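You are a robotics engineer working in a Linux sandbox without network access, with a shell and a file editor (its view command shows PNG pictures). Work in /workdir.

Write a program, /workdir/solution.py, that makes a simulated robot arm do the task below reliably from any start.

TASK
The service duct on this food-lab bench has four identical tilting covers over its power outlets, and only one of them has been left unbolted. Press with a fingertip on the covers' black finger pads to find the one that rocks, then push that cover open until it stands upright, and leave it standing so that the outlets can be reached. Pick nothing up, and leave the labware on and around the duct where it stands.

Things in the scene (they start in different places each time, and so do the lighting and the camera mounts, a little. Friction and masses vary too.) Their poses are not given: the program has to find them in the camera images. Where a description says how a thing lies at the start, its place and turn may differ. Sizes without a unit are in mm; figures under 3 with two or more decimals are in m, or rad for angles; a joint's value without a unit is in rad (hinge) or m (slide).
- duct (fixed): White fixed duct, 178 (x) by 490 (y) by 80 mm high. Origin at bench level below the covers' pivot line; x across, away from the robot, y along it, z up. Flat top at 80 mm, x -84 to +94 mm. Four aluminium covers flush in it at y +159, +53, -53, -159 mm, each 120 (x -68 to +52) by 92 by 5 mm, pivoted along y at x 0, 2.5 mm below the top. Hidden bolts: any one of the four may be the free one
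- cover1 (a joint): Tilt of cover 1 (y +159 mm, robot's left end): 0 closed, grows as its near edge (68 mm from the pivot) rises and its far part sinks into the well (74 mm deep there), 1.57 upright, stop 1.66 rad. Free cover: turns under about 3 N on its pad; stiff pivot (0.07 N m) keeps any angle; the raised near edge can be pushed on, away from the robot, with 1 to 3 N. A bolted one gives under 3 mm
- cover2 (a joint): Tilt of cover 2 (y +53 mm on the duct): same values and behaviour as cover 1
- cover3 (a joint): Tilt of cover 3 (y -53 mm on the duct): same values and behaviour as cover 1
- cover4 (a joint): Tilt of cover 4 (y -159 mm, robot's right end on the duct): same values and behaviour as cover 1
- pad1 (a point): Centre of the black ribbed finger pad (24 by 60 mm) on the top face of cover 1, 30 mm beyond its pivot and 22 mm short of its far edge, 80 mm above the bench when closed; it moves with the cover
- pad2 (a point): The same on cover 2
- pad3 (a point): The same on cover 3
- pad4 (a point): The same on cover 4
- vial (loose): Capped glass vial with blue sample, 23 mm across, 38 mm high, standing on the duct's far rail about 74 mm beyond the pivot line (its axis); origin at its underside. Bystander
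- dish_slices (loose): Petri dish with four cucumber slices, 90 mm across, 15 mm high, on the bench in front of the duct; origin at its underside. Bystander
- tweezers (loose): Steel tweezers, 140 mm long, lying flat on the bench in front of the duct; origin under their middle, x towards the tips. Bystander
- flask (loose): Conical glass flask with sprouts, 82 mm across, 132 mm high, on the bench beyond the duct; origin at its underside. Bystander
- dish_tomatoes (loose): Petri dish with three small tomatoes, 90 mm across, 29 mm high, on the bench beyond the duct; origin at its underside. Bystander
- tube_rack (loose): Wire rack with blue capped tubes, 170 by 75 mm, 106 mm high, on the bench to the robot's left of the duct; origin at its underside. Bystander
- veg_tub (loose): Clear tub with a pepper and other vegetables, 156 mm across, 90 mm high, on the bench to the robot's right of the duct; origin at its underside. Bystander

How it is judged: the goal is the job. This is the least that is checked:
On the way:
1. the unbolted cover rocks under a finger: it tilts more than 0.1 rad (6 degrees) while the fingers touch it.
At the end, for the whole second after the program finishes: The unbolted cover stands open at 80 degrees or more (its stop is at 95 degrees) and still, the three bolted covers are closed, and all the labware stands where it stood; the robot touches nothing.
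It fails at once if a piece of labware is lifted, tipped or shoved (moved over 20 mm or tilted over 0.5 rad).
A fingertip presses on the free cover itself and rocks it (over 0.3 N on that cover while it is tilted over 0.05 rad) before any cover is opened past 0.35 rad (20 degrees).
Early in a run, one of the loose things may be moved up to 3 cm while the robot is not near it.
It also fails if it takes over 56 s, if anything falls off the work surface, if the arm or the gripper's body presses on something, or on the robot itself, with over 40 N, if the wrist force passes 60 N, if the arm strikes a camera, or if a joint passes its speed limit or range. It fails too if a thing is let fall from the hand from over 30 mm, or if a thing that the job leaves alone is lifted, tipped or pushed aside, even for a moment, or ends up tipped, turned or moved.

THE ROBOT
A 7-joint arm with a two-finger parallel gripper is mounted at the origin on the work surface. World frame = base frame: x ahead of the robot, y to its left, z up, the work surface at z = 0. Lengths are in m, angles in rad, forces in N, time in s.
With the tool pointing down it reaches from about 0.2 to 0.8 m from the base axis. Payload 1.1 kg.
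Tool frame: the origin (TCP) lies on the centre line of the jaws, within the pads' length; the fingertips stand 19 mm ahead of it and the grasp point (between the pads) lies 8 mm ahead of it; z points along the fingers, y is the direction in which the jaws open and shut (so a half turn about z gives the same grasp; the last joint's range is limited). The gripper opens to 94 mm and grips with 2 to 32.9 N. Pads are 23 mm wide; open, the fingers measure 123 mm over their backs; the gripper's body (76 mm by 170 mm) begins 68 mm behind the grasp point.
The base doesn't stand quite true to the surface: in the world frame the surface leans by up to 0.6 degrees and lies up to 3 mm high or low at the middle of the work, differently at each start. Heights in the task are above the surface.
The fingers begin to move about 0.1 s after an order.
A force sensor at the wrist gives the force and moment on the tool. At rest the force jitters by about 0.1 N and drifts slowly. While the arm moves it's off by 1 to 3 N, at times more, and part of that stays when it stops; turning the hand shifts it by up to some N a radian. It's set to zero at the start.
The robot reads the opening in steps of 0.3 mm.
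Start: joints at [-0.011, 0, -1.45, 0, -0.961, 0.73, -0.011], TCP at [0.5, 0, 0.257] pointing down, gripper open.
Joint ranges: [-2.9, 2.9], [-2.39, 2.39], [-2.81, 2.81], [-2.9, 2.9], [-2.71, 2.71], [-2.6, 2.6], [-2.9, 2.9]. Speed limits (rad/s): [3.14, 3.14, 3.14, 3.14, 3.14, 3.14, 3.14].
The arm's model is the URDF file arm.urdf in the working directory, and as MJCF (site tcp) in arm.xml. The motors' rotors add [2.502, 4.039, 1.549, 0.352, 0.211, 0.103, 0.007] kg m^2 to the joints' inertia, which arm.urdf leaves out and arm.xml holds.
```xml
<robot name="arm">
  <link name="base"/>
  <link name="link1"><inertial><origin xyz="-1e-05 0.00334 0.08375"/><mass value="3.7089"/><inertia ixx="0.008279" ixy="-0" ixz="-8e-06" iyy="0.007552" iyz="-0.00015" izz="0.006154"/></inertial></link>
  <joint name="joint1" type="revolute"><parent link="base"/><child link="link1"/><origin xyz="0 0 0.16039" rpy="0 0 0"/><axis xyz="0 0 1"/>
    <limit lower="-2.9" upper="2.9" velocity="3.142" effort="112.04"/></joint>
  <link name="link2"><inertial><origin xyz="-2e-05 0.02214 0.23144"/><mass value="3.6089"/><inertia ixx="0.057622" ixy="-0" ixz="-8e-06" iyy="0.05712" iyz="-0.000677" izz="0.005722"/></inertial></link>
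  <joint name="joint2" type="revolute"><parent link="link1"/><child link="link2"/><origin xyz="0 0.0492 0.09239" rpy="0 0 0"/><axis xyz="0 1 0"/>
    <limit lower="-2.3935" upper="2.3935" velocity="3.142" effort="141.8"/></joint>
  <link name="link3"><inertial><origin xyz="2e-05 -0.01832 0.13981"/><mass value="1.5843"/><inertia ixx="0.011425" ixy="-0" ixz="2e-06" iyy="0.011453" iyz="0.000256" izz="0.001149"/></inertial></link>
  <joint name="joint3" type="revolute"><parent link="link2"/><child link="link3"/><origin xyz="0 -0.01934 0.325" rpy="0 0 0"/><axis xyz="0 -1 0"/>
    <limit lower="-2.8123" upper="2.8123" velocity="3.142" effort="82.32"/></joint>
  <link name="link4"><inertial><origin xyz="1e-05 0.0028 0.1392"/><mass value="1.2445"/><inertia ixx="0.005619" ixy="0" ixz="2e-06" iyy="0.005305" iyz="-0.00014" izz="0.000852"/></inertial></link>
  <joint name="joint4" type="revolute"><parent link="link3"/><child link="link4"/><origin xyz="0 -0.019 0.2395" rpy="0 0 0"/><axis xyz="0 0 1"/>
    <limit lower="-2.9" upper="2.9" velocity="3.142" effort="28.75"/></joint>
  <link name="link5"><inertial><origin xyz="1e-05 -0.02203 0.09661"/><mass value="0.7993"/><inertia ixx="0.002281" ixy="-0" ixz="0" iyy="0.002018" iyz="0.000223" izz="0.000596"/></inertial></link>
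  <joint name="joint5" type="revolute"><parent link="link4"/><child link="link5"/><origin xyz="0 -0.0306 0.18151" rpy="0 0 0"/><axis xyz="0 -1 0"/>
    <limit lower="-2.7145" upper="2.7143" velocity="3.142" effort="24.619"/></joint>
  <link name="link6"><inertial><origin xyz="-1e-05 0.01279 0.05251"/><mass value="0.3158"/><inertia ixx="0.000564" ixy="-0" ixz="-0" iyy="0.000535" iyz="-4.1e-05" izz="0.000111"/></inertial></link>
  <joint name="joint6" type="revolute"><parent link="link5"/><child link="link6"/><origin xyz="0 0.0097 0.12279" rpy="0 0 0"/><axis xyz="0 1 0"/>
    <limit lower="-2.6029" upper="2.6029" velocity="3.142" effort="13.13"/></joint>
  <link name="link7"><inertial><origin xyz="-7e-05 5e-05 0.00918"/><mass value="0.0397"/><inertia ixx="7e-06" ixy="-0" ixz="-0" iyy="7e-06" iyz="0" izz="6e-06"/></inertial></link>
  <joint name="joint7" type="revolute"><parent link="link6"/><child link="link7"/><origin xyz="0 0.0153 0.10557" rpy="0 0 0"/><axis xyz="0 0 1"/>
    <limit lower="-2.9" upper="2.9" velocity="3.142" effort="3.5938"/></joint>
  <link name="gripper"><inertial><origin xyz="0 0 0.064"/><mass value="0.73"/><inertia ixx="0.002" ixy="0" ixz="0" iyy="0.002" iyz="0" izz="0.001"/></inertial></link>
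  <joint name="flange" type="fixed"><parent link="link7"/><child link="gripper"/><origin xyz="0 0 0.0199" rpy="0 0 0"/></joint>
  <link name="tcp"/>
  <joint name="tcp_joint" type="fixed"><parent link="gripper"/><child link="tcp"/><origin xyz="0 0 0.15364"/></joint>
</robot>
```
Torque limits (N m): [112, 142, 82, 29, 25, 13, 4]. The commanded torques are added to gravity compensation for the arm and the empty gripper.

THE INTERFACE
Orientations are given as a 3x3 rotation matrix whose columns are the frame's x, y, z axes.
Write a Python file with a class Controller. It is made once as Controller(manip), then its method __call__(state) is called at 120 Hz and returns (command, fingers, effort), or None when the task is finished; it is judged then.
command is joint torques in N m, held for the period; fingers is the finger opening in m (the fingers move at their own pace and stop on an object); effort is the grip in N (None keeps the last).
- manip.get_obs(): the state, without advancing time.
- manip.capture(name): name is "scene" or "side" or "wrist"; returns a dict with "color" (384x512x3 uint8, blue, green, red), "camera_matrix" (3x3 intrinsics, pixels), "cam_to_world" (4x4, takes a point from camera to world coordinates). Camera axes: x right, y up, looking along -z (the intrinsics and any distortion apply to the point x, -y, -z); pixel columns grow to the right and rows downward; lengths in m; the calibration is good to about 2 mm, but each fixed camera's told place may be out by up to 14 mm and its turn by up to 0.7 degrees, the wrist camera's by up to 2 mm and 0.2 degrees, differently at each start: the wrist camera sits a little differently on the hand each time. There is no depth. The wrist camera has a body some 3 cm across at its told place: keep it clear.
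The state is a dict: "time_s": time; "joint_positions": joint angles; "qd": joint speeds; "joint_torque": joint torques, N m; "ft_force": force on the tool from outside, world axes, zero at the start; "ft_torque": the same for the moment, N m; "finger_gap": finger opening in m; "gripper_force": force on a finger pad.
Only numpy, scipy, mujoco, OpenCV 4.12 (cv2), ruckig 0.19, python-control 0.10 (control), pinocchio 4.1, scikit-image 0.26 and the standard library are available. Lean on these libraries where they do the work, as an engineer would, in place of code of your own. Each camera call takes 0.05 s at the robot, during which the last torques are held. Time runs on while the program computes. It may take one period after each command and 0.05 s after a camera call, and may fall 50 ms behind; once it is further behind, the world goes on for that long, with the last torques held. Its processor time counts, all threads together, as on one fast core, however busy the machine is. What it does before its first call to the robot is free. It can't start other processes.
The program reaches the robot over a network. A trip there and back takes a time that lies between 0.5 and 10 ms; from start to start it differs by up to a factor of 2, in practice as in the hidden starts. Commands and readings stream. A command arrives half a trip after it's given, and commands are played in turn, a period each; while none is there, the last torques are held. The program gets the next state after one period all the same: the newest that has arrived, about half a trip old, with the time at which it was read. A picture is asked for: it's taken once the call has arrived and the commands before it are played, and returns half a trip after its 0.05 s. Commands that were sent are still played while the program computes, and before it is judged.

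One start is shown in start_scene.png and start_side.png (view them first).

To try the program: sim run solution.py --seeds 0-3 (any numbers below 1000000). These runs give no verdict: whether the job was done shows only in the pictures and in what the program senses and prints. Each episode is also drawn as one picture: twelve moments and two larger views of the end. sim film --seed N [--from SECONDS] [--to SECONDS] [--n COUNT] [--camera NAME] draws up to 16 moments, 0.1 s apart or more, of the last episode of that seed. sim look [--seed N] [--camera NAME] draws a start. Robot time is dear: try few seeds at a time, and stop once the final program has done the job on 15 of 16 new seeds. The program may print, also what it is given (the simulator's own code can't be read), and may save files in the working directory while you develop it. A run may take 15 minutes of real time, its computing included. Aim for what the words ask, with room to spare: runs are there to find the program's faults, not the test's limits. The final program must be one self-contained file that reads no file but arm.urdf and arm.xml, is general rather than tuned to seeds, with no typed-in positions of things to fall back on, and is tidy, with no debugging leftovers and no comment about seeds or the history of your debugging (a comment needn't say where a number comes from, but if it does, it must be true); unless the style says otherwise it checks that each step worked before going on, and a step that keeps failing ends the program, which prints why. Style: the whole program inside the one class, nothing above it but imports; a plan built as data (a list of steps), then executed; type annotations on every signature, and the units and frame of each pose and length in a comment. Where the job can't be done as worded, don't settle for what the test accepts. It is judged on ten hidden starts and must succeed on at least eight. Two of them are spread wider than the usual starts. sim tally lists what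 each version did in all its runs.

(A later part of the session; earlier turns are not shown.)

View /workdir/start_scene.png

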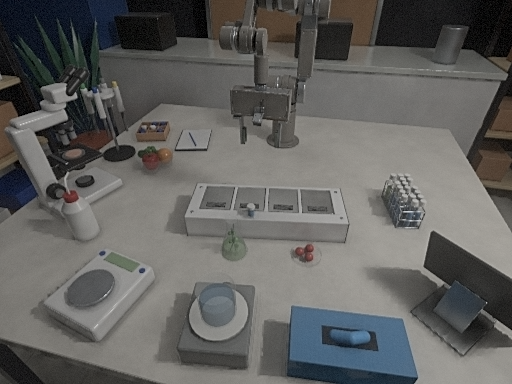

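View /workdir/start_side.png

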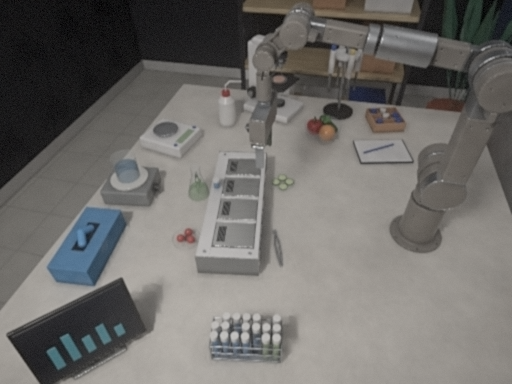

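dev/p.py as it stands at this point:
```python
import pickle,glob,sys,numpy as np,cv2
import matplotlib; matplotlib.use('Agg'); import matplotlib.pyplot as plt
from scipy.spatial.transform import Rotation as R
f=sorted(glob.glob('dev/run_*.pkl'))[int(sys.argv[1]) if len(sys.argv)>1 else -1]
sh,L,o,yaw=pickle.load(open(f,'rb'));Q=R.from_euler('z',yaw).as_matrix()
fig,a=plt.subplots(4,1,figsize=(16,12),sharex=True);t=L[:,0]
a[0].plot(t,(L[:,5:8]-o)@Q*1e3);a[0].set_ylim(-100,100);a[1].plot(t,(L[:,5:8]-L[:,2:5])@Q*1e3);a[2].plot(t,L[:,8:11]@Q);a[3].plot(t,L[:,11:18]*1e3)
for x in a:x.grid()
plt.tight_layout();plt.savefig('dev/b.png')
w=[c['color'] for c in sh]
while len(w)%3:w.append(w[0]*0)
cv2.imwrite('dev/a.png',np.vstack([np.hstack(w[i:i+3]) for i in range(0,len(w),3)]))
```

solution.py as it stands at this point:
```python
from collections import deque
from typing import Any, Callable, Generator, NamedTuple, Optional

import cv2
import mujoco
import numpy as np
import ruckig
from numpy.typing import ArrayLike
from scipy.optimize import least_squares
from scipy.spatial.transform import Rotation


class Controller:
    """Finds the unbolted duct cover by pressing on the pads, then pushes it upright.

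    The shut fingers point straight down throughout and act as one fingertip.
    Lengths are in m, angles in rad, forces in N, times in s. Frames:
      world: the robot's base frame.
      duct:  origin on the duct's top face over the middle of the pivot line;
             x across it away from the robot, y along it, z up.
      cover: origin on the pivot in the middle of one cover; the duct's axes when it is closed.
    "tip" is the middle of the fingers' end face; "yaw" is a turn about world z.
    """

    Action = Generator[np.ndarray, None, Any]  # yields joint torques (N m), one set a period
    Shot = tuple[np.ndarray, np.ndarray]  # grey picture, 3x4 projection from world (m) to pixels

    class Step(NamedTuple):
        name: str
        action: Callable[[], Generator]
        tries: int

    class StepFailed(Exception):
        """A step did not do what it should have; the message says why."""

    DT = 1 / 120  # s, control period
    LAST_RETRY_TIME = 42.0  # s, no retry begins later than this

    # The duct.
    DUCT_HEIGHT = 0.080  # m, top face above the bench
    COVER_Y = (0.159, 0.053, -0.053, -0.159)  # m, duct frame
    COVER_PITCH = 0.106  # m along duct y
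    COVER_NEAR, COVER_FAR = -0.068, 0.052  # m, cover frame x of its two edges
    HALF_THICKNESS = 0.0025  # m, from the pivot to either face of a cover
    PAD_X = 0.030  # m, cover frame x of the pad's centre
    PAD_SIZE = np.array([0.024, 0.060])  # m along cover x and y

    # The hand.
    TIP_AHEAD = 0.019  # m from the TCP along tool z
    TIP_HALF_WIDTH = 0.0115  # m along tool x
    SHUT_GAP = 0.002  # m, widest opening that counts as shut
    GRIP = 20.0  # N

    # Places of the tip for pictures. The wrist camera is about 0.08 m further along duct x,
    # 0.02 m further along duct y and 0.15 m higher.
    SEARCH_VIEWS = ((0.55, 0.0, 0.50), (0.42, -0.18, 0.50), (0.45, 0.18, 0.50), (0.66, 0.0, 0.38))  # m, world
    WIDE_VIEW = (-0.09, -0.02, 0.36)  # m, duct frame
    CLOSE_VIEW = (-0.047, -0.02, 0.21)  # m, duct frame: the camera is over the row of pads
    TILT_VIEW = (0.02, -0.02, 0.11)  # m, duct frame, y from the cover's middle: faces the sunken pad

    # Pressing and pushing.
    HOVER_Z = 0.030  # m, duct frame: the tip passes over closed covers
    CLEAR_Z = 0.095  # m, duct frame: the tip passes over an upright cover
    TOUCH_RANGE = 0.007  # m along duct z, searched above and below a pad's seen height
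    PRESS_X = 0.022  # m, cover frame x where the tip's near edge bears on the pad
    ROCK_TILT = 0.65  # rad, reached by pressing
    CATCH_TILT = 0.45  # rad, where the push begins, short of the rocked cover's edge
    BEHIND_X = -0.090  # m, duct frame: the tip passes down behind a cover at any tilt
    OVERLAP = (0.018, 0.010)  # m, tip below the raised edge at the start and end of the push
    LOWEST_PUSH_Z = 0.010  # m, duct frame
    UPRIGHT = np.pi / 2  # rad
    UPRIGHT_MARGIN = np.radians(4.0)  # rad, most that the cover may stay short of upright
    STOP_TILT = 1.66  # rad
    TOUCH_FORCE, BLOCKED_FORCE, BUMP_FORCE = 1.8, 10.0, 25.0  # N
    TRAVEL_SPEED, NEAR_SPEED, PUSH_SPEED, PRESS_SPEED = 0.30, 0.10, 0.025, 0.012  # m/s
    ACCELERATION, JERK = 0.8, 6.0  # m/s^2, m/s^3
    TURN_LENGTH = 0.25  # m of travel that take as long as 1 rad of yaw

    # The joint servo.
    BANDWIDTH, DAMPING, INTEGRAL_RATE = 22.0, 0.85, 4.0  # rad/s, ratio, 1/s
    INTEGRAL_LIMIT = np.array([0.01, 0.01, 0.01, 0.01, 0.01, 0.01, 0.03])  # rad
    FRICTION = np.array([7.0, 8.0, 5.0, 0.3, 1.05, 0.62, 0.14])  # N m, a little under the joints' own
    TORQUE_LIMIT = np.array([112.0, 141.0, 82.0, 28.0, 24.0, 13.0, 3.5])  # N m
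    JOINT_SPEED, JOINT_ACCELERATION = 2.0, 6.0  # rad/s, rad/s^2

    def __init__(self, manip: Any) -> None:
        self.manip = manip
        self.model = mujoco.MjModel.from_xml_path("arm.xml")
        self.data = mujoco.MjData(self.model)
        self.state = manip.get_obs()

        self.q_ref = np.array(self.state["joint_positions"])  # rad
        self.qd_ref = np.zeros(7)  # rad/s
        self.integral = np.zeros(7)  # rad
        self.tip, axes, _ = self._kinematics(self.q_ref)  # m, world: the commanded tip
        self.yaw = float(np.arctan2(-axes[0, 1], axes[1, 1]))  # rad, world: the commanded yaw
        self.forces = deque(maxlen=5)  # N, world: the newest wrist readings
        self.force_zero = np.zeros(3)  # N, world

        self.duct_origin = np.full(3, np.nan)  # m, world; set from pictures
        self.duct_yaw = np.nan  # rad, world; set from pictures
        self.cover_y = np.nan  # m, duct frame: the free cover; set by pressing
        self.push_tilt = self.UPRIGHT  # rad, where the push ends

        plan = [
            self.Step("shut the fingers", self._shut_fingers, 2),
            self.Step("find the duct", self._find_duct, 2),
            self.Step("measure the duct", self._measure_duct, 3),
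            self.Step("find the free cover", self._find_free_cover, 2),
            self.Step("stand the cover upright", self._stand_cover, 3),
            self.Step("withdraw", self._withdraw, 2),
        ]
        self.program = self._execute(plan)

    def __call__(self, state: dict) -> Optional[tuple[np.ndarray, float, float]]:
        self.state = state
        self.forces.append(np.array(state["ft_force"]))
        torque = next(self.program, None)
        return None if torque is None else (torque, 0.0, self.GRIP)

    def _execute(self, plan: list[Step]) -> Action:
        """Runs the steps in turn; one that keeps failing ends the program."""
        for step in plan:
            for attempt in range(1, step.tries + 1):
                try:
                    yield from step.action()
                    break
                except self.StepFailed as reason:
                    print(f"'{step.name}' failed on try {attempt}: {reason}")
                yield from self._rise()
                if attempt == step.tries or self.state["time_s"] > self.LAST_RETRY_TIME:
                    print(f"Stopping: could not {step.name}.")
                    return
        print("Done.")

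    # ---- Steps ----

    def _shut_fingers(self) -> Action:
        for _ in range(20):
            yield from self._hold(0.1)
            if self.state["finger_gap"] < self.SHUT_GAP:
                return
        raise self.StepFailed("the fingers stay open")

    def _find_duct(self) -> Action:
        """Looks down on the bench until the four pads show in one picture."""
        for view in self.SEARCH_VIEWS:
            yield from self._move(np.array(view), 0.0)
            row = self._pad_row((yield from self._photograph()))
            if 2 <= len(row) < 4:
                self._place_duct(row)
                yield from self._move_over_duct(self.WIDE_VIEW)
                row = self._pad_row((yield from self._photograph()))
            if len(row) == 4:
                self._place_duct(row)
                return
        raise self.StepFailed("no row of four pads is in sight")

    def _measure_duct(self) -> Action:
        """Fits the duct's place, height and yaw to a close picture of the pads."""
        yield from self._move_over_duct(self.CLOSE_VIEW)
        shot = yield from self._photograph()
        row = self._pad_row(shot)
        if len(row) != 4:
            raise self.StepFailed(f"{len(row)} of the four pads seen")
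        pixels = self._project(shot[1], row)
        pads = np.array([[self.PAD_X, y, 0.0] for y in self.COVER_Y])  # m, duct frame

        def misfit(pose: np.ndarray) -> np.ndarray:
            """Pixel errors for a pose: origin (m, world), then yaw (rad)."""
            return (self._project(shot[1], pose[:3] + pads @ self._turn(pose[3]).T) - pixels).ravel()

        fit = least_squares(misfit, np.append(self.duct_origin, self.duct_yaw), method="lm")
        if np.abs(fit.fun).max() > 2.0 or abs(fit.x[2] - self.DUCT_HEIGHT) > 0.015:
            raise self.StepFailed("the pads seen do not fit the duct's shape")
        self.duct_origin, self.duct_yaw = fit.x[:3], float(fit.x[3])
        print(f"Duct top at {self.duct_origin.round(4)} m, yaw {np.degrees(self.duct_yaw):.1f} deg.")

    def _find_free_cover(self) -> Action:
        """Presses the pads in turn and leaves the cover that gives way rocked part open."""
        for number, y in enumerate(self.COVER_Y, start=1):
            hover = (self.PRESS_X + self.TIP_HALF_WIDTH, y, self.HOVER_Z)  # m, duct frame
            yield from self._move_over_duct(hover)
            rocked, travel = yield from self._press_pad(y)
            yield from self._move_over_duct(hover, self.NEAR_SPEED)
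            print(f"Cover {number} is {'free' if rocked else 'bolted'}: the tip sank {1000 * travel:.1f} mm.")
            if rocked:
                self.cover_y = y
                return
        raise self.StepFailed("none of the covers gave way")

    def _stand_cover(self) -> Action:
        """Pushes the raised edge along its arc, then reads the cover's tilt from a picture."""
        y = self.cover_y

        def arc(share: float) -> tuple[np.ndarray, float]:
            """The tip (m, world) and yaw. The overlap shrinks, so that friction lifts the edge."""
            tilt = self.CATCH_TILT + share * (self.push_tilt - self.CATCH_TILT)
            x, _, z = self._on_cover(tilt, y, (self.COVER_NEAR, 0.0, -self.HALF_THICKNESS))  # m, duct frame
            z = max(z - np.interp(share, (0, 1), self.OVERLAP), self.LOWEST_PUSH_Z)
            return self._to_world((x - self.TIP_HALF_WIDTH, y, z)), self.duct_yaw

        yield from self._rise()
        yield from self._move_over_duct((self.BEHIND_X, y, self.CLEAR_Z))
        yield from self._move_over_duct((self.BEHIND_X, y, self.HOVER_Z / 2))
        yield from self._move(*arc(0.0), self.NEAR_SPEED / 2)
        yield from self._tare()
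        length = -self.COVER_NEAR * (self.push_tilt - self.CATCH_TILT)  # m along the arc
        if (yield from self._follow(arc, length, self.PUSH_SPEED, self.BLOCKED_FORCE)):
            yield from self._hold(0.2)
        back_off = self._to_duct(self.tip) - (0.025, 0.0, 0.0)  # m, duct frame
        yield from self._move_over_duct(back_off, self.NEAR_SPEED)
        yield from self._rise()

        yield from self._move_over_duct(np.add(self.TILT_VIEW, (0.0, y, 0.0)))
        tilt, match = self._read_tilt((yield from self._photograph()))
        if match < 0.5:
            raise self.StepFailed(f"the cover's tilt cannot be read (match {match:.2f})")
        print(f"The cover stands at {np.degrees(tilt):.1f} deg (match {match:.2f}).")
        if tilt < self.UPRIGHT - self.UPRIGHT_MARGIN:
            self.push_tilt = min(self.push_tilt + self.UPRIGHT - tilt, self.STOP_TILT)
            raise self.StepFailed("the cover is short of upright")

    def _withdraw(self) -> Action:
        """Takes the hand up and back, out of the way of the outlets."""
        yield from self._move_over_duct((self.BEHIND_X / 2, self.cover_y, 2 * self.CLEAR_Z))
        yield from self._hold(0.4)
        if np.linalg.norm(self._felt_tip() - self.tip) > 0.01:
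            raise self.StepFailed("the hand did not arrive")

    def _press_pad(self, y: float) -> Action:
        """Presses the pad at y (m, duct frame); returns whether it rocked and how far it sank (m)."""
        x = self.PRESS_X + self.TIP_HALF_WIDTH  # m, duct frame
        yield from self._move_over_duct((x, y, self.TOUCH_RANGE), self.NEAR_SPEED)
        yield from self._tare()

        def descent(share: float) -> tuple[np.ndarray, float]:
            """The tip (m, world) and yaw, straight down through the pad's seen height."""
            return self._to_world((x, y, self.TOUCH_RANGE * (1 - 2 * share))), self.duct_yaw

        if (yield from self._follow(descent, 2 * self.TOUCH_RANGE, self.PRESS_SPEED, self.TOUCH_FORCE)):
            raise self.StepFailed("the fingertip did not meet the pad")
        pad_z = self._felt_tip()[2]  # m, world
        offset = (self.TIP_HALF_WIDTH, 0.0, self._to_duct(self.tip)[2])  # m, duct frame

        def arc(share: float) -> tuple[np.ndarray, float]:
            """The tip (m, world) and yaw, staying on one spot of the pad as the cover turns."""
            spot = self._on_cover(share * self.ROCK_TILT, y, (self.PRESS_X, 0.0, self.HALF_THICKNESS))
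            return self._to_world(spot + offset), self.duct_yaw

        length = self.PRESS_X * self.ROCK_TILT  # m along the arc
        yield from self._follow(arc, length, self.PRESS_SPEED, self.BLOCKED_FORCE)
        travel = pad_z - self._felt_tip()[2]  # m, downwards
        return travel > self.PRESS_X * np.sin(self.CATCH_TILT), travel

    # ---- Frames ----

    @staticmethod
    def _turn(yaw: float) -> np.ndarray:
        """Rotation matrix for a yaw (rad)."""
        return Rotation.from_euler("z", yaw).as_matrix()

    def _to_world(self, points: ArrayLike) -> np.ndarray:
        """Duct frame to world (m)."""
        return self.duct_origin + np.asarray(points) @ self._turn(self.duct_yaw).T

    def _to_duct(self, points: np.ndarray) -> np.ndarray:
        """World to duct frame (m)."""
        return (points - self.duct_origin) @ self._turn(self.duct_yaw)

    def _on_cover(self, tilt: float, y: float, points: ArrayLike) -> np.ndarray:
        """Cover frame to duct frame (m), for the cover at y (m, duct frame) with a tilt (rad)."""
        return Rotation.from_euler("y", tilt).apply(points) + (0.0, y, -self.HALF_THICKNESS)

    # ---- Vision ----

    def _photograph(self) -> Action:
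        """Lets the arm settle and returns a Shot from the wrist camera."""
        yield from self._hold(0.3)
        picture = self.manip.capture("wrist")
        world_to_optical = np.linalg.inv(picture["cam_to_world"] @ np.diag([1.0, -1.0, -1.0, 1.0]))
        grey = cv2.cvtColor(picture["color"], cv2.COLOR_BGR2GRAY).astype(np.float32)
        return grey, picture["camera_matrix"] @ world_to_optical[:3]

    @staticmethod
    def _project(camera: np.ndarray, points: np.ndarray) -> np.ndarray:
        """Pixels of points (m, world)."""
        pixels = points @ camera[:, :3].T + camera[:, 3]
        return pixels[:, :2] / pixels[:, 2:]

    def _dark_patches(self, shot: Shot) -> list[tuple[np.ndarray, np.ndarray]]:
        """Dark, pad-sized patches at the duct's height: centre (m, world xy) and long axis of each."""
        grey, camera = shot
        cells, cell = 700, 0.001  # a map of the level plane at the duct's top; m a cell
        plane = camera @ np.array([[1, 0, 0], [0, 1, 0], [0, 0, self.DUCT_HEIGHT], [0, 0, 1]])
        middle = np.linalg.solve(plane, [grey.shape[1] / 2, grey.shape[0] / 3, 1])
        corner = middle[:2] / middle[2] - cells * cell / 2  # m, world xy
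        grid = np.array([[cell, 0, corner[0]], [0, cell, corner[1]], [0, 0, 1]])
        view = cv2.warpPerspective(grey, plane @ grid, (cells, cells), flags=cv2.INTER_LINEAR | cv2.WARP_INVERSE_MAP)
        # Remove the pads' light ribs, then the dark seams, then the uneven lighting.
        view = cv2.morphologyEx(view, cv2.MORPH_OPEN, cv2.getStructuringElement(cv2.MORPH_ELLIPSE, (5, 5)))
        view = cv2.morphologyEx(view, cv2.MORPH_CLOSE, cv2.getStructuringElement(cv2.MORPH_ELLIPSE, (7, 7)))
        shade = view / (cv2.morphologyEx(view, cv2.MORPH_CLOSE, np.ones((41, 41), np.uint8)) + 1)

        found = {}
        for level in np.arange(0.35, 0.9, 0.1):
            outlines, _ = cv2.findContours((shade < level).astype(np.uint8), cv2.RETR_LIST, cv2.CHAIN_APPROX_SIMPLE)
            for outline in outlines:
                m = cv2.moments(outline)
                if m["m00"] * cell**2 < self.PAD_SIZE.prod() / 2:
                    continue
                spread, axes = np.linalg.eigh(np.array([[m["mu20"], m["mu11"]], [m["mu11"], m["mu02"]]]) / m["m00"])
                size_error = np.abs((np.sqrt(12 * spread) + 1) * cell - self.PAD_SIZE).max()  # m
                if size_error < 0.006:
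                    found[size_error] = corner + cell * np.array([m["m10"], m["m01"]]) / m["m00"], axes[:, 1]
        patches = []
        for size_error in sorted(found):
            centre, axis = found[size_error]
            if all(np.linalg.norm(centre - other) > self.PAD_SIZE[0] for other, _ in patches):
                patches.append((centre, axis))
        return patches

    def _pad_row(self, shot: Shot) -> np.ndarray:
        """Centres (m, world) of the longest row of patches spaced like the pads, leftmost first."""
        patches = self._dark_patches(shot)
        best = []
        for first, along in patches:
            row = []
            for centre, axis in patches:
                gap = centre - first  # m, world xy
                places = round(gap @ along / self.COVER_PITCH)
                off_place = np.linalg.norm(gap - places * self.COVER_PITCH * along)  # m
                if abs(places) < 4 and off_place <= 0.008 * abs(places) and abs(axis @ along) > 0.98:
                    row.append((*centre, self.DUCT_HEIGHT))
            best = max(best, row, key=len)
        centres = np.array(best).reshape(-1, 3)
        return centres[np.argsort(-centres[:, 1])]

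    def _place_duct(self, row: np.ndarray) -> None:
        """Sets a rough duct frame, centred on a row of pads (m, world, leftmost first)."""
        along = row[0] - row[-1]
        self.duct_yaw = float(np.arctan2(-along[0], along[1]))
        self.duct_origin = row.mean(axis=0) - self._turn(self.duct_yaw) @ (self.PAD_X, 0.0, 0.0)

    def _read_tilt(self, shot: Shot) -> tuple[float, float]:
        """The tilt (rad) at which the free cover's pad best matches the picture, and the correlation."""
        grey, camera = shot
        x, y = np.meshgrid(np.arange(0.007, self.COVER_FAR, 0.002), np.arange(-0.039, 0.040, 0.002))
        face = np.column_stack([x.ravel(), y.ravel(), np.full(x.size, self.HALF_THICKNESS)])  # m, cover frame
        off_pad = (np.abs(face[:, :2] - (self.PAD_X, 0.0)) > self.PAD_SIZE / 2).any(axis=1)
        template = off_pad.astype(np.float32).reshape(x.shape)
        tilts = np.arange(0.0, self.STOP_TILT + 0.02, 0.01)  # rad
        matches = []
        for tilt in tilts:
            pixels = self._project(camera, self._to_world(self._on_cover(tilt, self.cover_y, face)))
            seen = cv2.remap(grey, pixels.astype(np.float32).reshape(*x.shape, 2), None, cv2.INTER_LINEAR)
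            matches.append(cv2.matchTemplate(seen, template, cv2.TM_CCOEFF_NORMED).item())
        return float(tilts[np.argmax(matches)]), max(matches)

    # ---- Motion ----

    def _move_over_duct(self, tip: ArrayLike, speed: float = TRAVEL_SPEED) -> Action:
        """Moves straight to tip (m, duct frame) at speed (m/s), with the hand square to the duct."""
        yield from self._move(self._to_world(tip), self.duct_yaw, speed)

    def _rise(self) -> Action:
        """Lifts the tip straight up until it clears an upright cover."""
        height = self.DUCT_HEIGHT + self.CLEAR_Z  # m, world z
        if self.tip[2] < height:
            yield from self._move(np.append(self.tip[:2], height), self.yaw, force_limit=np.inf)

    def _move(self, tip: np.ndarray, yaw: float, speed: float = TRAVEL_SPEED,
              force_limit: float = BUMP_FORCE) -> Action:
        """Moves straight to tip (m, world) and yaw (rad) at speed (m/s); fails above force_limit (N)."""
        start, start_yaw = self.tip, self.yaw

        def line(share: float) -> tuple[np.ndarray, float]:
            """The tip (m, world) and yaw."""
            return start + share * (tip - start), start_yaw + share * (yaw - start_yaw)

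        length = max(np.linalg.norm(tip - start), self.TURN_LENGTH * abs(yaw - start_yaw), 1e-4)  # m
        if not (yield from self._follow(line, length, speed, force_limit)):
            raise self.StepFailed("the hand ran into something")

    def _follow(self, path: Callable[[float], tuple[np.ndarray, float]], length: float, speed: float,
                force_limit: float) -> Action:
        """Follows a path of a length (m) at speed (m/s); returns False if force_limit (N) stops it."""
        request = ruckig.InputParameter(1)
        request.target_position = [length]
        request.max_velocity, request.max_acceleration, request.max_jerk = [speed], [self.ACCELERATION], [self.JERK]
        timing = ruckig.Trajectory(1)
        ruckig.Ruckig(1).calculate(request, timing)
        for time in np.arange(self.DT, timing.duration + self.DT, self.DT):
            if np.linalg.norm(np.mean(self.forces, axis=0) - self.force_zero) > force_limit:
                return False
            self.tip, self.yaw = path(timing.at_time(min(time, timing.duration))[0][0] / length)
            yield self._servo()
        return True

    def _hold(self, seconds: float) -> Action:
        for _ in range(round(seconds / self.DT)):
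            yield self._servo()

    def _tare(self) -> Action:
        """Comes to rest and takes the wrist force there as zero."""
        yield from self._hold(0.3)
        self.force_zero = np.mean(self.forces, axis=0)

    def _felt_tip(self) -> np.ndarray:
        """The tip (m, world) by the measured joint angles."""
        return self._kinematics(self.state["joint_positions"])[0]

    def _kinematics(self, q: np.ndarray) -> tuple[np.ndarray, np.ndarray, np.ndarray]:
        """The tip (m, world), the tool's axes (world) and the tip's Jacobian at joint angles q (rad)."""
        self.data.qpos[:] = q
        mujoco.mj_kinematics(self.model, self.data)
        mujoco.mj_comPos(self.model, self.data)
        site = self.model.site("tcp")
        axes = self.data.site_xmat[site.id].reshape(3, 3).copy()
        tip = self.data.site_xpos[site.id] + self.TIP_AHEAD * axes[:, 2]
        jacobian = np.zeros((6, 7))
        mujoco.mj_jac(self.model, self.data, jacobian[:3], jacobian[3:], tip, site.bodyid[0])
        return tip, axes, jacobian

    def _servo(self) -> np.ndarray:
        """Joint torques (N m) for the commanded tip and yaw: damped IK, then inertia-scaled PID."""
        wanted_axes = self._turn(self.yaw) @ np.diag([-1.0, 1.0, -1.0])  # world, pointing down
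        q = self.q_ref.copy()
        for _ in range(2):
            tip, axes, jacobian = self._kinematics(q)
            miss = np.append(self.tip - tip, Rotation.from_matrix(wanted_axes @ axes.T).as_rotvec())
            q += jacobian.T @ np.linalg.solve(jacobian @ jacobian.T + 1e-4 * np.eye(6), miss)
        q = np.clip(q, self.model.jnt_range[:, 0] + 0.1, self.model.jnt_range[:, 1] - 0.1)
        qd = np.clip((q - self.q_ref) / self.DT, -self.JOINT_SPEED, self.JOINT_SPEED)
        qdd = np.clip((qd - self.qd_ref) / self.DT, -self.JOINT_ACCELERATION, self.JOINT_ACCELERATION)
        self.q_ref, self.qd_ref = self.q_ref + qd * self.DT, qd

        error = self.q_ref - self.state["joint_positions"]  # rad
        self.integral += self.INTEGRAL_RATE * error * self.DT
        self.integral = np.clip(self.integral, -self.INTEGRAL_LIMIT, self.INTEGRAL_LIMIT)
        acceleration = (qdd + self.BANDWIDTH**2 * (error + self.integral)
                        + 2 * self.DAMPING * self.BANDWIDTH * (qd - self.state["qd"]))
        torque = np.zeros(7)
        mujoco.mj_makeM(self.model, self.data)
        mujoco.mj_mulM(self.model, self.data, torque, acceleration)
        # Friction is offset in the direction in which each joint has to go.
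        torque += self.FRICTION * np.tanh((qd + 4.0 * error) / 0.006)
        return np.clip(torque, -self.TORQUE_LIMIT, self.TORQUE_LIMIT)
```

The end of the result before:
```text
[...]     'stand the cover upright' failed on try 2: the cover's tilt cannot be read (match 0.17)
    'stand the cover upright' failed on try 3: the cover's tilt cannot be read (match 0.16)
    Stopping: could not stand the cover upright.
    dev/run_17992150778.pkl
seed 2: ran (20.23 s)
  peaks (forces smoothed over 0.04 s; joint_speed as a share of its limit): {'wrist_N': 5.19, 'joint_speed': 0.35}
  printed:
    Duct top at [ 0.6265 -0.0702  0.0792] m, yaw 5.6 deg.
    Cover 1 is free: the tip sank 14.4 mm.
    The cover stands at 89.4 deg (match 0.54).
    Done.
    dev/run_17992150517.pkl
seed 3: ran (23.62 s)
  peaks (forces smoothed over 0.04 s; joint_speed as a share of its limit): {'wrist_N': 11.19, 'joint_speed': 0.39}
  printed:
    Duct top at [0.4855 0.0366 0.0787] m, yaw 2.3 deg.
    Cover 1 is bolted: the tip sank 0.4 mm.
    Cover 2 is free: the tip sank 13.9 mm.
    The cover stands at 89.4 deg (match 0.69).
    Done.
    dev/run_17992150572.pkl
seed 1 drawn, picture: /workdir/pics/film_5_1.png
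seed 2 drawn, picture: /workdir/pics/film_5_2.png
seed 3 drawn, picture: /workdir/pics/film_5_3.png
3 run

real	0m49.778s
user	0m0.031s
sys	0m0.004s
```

```bash
cd /workdir; cat > dev/q.py <<'E'
import pickle,glob,sys,numpy as np,cv2
fs=sorted(glob.glob('dev/run_*.pkl'))[-int(sys.argv[1]):]
a=[];b=[]
for f in fs:
    sh=pickle.load(open(f,'rb'))[0];a.append(sh[1]['color']);b.append(sh[-1]['color'])
cv2.imwrite('dev/a.png',np.vstack([np.hstack(a),np.hstack(b)]))
E
python3 dev/p.py -1;  python3 dev/q.py 3
```

View /workdir/dev/a.png

View /workdir/dev/b.png

View /workdir/pics/film_5_1.png

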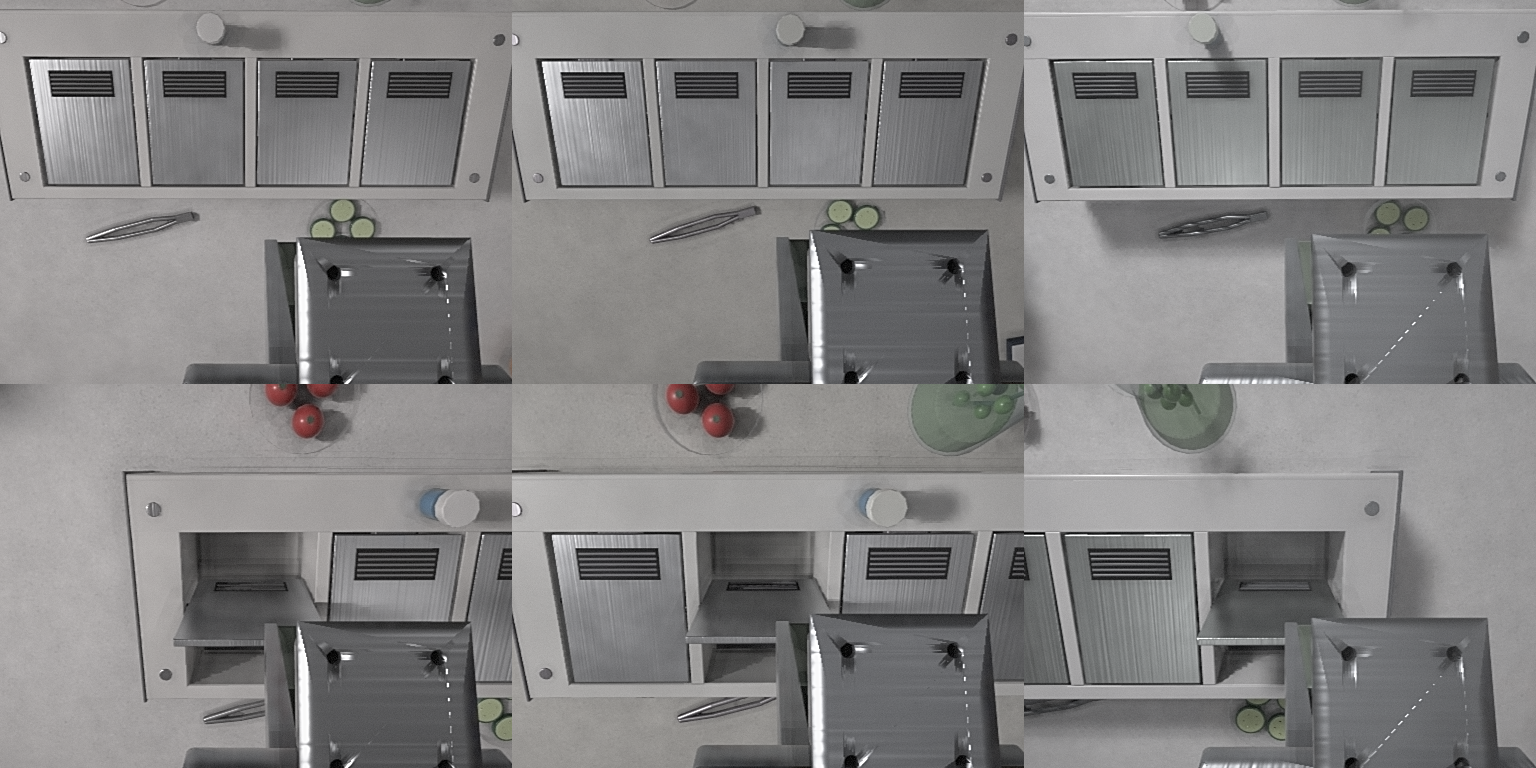

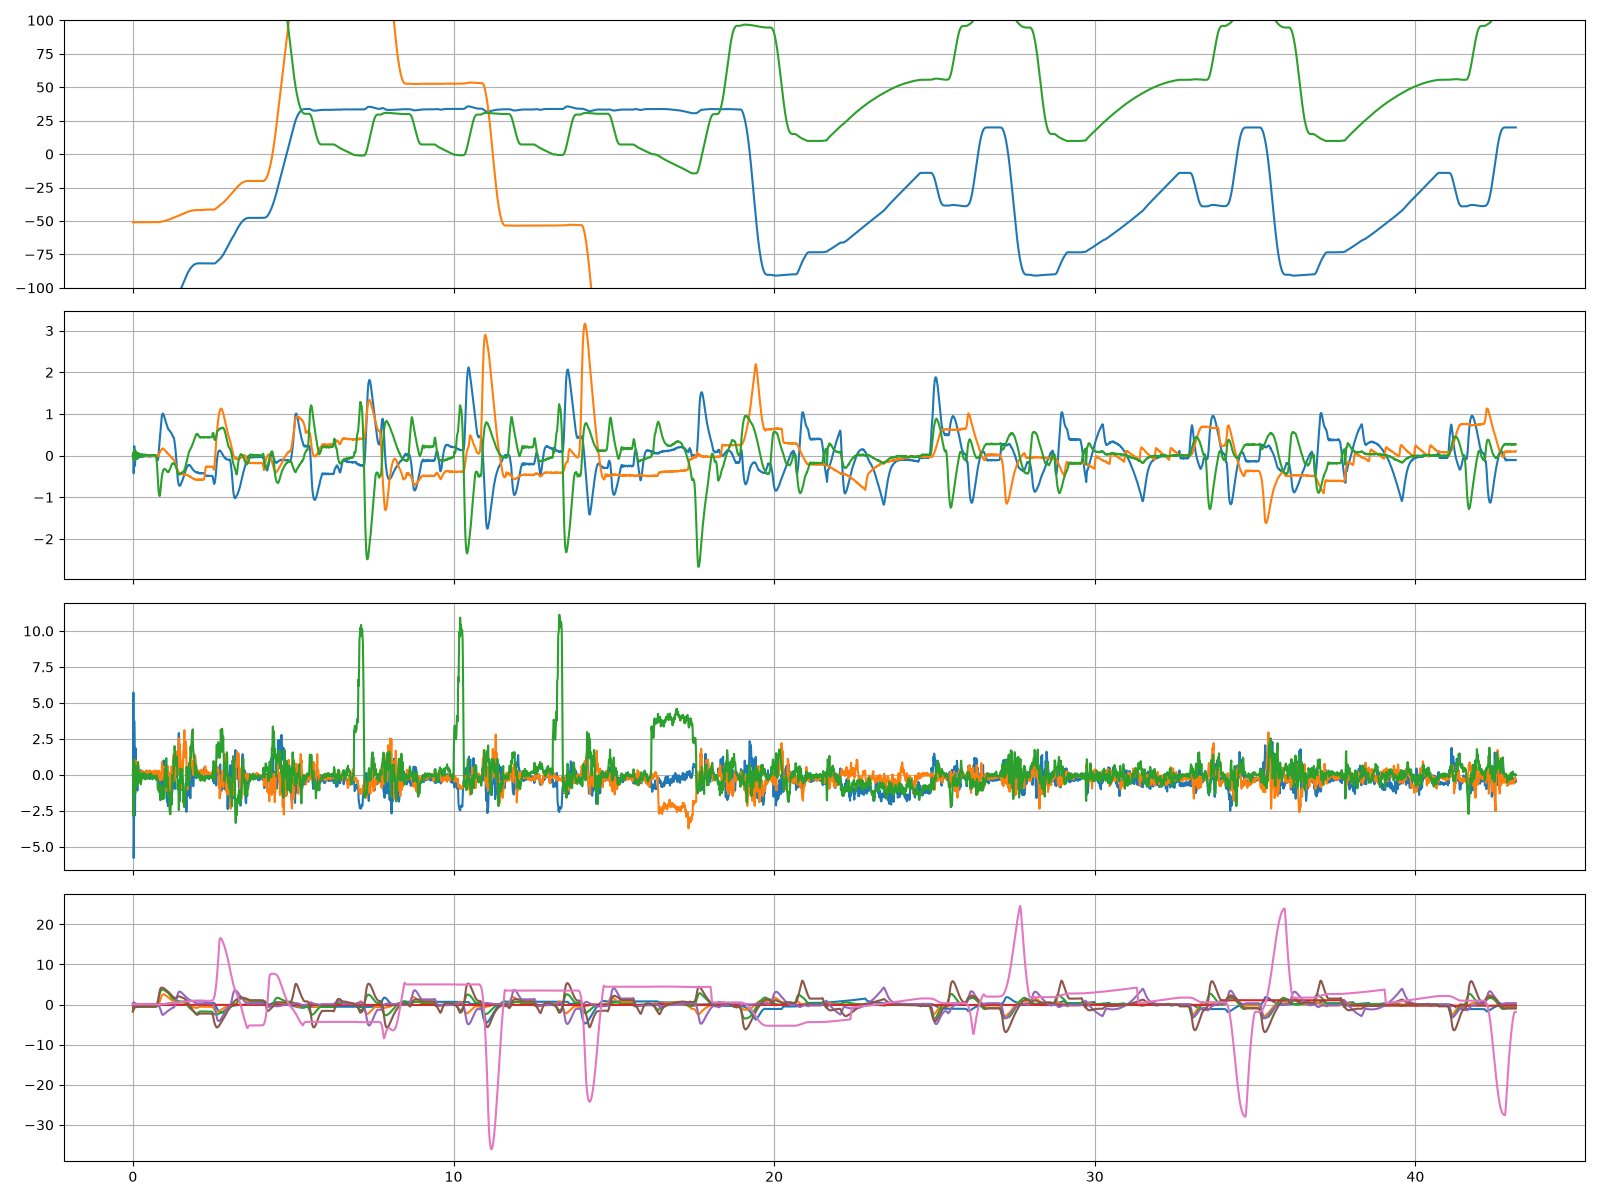

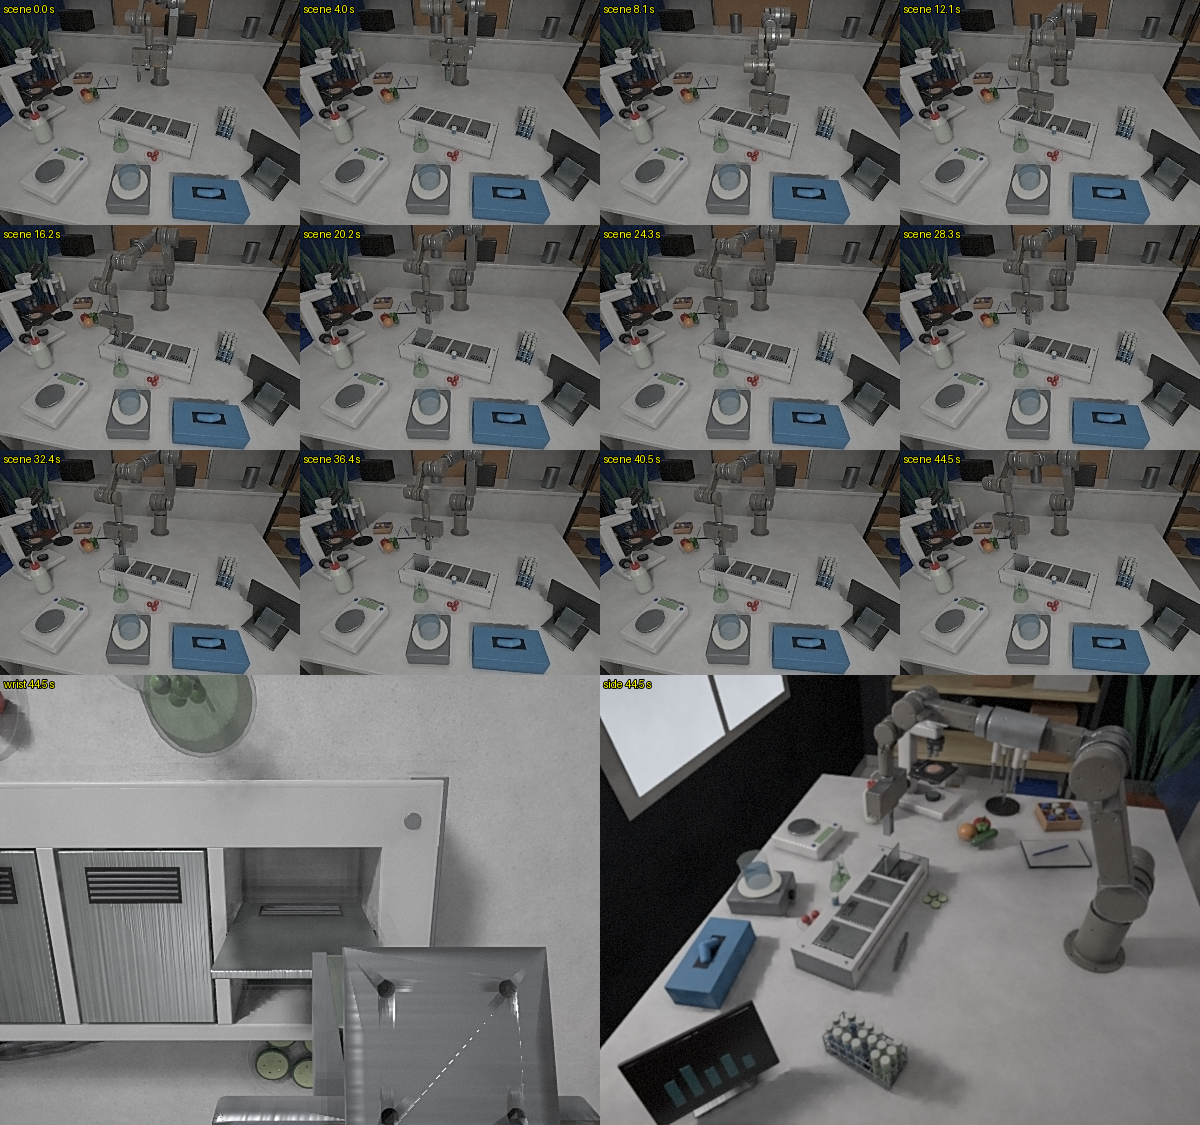

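```bash
cd /workdir; python3 - <<'E'
s=open('solution.py').read()
a=s.index('    def _read_tilt'); b=s.index('    # ---- Motion ----')
s=s[:a]+'''    def _read_tilt(self, shots: list[Shot]) -> tuple[float, float]:
        """The tilt (rad) at which both rims of the free cover's near edge lie on lines in every shot.

        Also returns how many times better it fits than the best clearly different tilt.
        """
        tilts = np.arange(0.0, self.STOP_TILT + 0.04, 0.005)  # rad
        along = np.linspace(-0.48, 0.48, 45) * self.COVER_WIDTH  # m, cover frame y
        slopes = [np.abs(cv2.Sobel(cv2.GaussianBlur(grey, (0, 0), 0.7), -1, 0, 1)) for grey, _ in shots]
        strengths = []
        for z in (-self.HALF_THICKNESS, self.HALF_THICKNESS):
            rim = np.array([(self.COVER_NEAR, y, z) for y in along])  # m, cover frame
            swept = self._to_world(np.vstack([self._on_cover(tilt, self.cover_y, rim) for tilt in tilts]))
            for slope, (_, camera) in zip(slopes, shots):
                pixels = self._project(camera, swept).astype(np.float32).reshape(len(tilts), -1, 2)
                strengths.append(cv2.remap(slope, pixels, None, cv2.INTER_LINEAR).mean(axis=1) + 1.0)
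        score = gmean(strengths, axis=0)
        tilt = float(tilts[np.argmax(score)])
        return tilt, float(score.max() / score[np.abs(tilts - tilt) > 0.12].max())

'''+s[b:]
s=s.replace("import Rotation\n","import Rotation\nfrom scipy.stats import gmean\n")
s=s.replace('''    COVER_NEAR, COVER_FAR = -0.068, 0.052  # m, cover frame x of its two edges
''','''    COVER_WIDTH = 0.092  # m along duct y
    COVER_NEAR = -0.068  # m, cover frame x of the edge that rises
''')
s=s.replace('''    TILT_VIEW = (0.02, -0.02, 0.11)  # m, duct frame, y from the cover's middle: faces the sunken pad
''','''    TILT_VIEWS = ((-0.075, -0.02, 0.11), (-0.025, -0.02, 0.11))  # m, duct frame, y from the cover's middle
''')
a=s.index('        yield from self._move_over_duct(np.add(self.TILT_VIEW'); b=s.index('        if tilt < self.UPRIGHT -')
s=s[:a]+'''        shots = []
        for view in self.TILT_VIEWS:
            yield from self._move_over_duct(np.add(view, (0.0, y, 0.0)))
            shots.append((yield from self._photograph()))
        tilt, clarity = self._read_tilt(shots)
        if clarity < 1.25:
            raise self.StepFailed(f"the cover's tilt cannot be read (clarity {clarity:.2f})")
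        print(f"The cover stands at {np.degrees(tilt):.1f} deg (clarity {clarity:.2f}).")
'''+s[b:]
s=s.replace("from a picture.\"\"\"\n        y = self.cover_y","from pictures.\"\"\"\n        y = self.cover_y")
s=s.replace("LAST_RETRY_TIME = 42.0","LAST_RETRY_TIME = 40.0")
open('solution.py','w').write(s)
E
cat solution.py dev/wrap.txt > dev/rec.py; sim run dev/rec.py --seeds 1; sim run dev/rec.py --seeds 4-7
cat > dev/kin.py <<'E'
import sys,numpy as np;sys.path.insert(0,'.')
from solution import Controller
q0=np.array([-0.011,0,-1.45,0,-0.961,0.73,-0.011])
class M:
    def get_obs(s): return dict(joint_positions=q0,qd=np.zeros(7))
for x,y,yaw in [(.72,0,.9),(.72,.15,-.8),(.68,-.15,.8),(.40,0,.9),(.40,-.15,-.9),(.40,0,0),(.55,.2,1.2),(.55,-.2,-1.2)]:
    c=Controller(M());c.forces.append(np.zeros(3));c.duct_origin=np.array([x,y,.08]);c.duct_yaw=yaw;Q=[];V=[];E={}
    def go(g,n):
        for _ in g: c.state=dict(joint_positions=c.q_ref,qd=c.qd_ref);Q.append(c.q_ref);V.append(c.qd_ref)
        e=np.linalg.norm(c._felt_tip()-c.tip)
        if e>1e-3:E[n]=round(e,3)
    go(c._move(np.array(c.SEARCH_VIEWS[0]),0.),'s')
    for i,p in enumerate([c.WIDE_VIEW,c.CLOSE_VIEW]+[(a,b,z) for b in(.159,-.159) for a,z in[(.0335,.03),(.0335,-.014),(.03,.095),(-.09,.095),(-.09,.01),(-.014,.055),(-.025,.11),(-.045,.19)]]): go(c._move_over_duct(p),i)
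    print(x,y,yaw,E,np.min(Q,0).round(2),np.max(Q,0).round(2),np.abs(V).max().round(2))
c=Controller(M());c.forces.append(np.zeros(3));Q=[];V=[];E={}
for v in c.SEARCH_VIEWS: go(c._move(np.array(v),0.),v)
print(E,np.min(Q,0).round(2),np.max(Q,0).round(2),np.abs(V).max())
E
python3 dev/kin.py
```

```text
seed 1: ran (30.43 s)
  peaks (forces smoothed over 0.04 s; joint_speed as a share of its limit): {'wrist_N': 10.25, 'joint_speed': 0.35}
  printed:
    Duct top at [0.6377 0.0247 0.0791] m, yaw -11.2 deg.
    Cover 1 is bolted: the tip sank 0.5 mm.
    Cover 2 is bolted: the tip sank 0.4 mm.
    Cover 3 is bolted: the tip sank 0.5 mm.
    Cover 4 is free: the tip sank 14.4 mm.
    The cover stands at 90.2 deg (clarity 3.43).
    Done.
    dev/run_17992151423.pkl
seed 1 drawn, picture: /workdir/pics/film_6_1.png
1 run
seed 4: ran (29.84 s)
  peaks (forces smoothed over 0.04 s; joint_speed as a share of its limit): {'wrist_N': 10.9, 'joint_speed': 0.35}
  printed:
    Duct top at [0.6017 0.079  0.0809] m, yaw -17.3 deg.
    Cover 1 is bolted: the tip sank 0.5 mm.
    Cover 2 is bolted: the tip sank 0.5 mm.
    Cover 3 is bolted: the tip sank 0.5 mm.
    Cover 4 is free: the tip sank 14.0 mm.
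    The cover stands at 90.8 deg (clarity 2.14).
    Done.
    dev/run_17992151733.pkl
seed 5: ran (26.94 s)
  peaks (forces smoothed over 0.04 s; joint_speed as a share of its limit): {'wrist_N': 10.94, 'joint_speed': 0.35}
  printed:
    Duct top at [ 0.5979 -0.0021  0.0784] m, yaw -2.5 deg.
    Cover 1 is bolted: the tip sank 0.6 mm.
    Cover 2 is bolted: the tip sank 0.5 mm.
    Cover 3 is free: the tip sank 14.3 mm.
    The cover stands at 92.0 deg (clarity 1.65).
    Done.
    dev/run_17992151696.pkl
seed 6: ran (21.22 s)
  peaks (forces smoothed over 0.04 s; joint_speed as a share of its limit): {'wrist_N': 4.83, 'joint_speed': 0.35}
  printed:
    Duct top at [ 0.5546 -0.0515  0.0834] m, yaw -4.4 deg.
    Cover 1 is free: the tip sank 14.1 mm.
    The cover stands at 90.2 deg (clarity 2.72).
    Done.
    dev/run_17992151625.pkl
seed 7: ran (24.04 s)
  peaks (forces smoothed over 0.04 s; joint_speed as a share of its limit): {'wrist_N': 10.81, 'joint_speed': 0.36}
  printed:
    Duct top at [0.5449 0.0402 0.0819] m, yaw -29.4 deg.
    Cover 1 is bolted: the tip sank 0.5 mm.
    Cover 2 is free: the tip sank 13.8 mm.
    The cover stands at 90.2 deg (clarity 2.18).
    Done.
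    dev/run_17992151658.pkl
seed 4 drawn, picture: /workdir/pics/film_10_4.png
seed 5 drawn, picture: /workdir/pics/film_10_5.png
seed 6 drawn, picture: /workdir/pics/film_10_6.png
seed 7 drawn, picture: /workdir/pics/film_10_7.png
4 run
0.72 0 0.9 {10: np.float64(0.02), 11: np.float64(0.007), 12: np.float64(0.095), 17: np.float64(0.047)} [-0.22  0.   -1.59 -0.   -0.98  0.6  -1.12] [ 0.19  1.42  0.01  0.    0.55  2.01 -0.01] 2.0
0.72 0.15 -0.8 {2: np.float64(0.022), 3: np.float64(0.06), 4: np.float64(0.074), 7: np.float64(0.034), 8: np.float64(0.079), 9: np.float64(0.053), 14: np.float64(0.002)} [-0.01  0.   -1.45 -0.   -1.31  0.73 -0.01] [0.39 2.29 1.83 0.   0.01 1.99 1.19] 2.0
0.68 -0.15 0.8 {12: np.float64(0.011), 17: np.float64(0.012)} [-0.43  0.   -1.66 -0.   -0.98  0.56 -1.23] [-0.01  1.36  0.08  0.    0.58  2.03 -0.01] 2.0
0.4 0 0.9 {} [-0.36 -0.86 -2.34 -0.   -1.33  0.37 -1.26] [ 0.38  0.31 -0.58  0.   -0.79  1.36 -0.01] 1.54
0.4 -0.15 -0.9 {} [-0.76 -0.64 -2.22 -0.   -1.21  0.4  -0.01] [ 0.03  0.31 -0.58  0.   -0.79  1.36  0.93] 1.1
0.4 0 0 {} [-0.49 -0.43 -2.08 -0.   -1.24  0.42 -0.49] [ 0.46  0.31 -0.58  0.   -0.86  1.36  0.46] 1.1
0.55 0.2 1.2 {} [-0.01 -0.24 -1.93 -0.   -1.04  0.45 -1.12] [ 0.6   0.75 -0.58  0.   -0.63  1.36 -0.01] 1.1
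0.55 -0.2 -1.2 {} [-0.62 -0.24 -1.93 -0.   -1.05  0.44 -0.01] [-0.01  0.75 -0.58  0.   -0.63  1.36  1.1 ] 1.1
{} [-0.42 -0.02 -1.45 -0.   -1.07  0.73 -0.42] [ 0.37  0.53 -0.58  0.   -0.76  1.36  0.37] 1.0970078006898598
```

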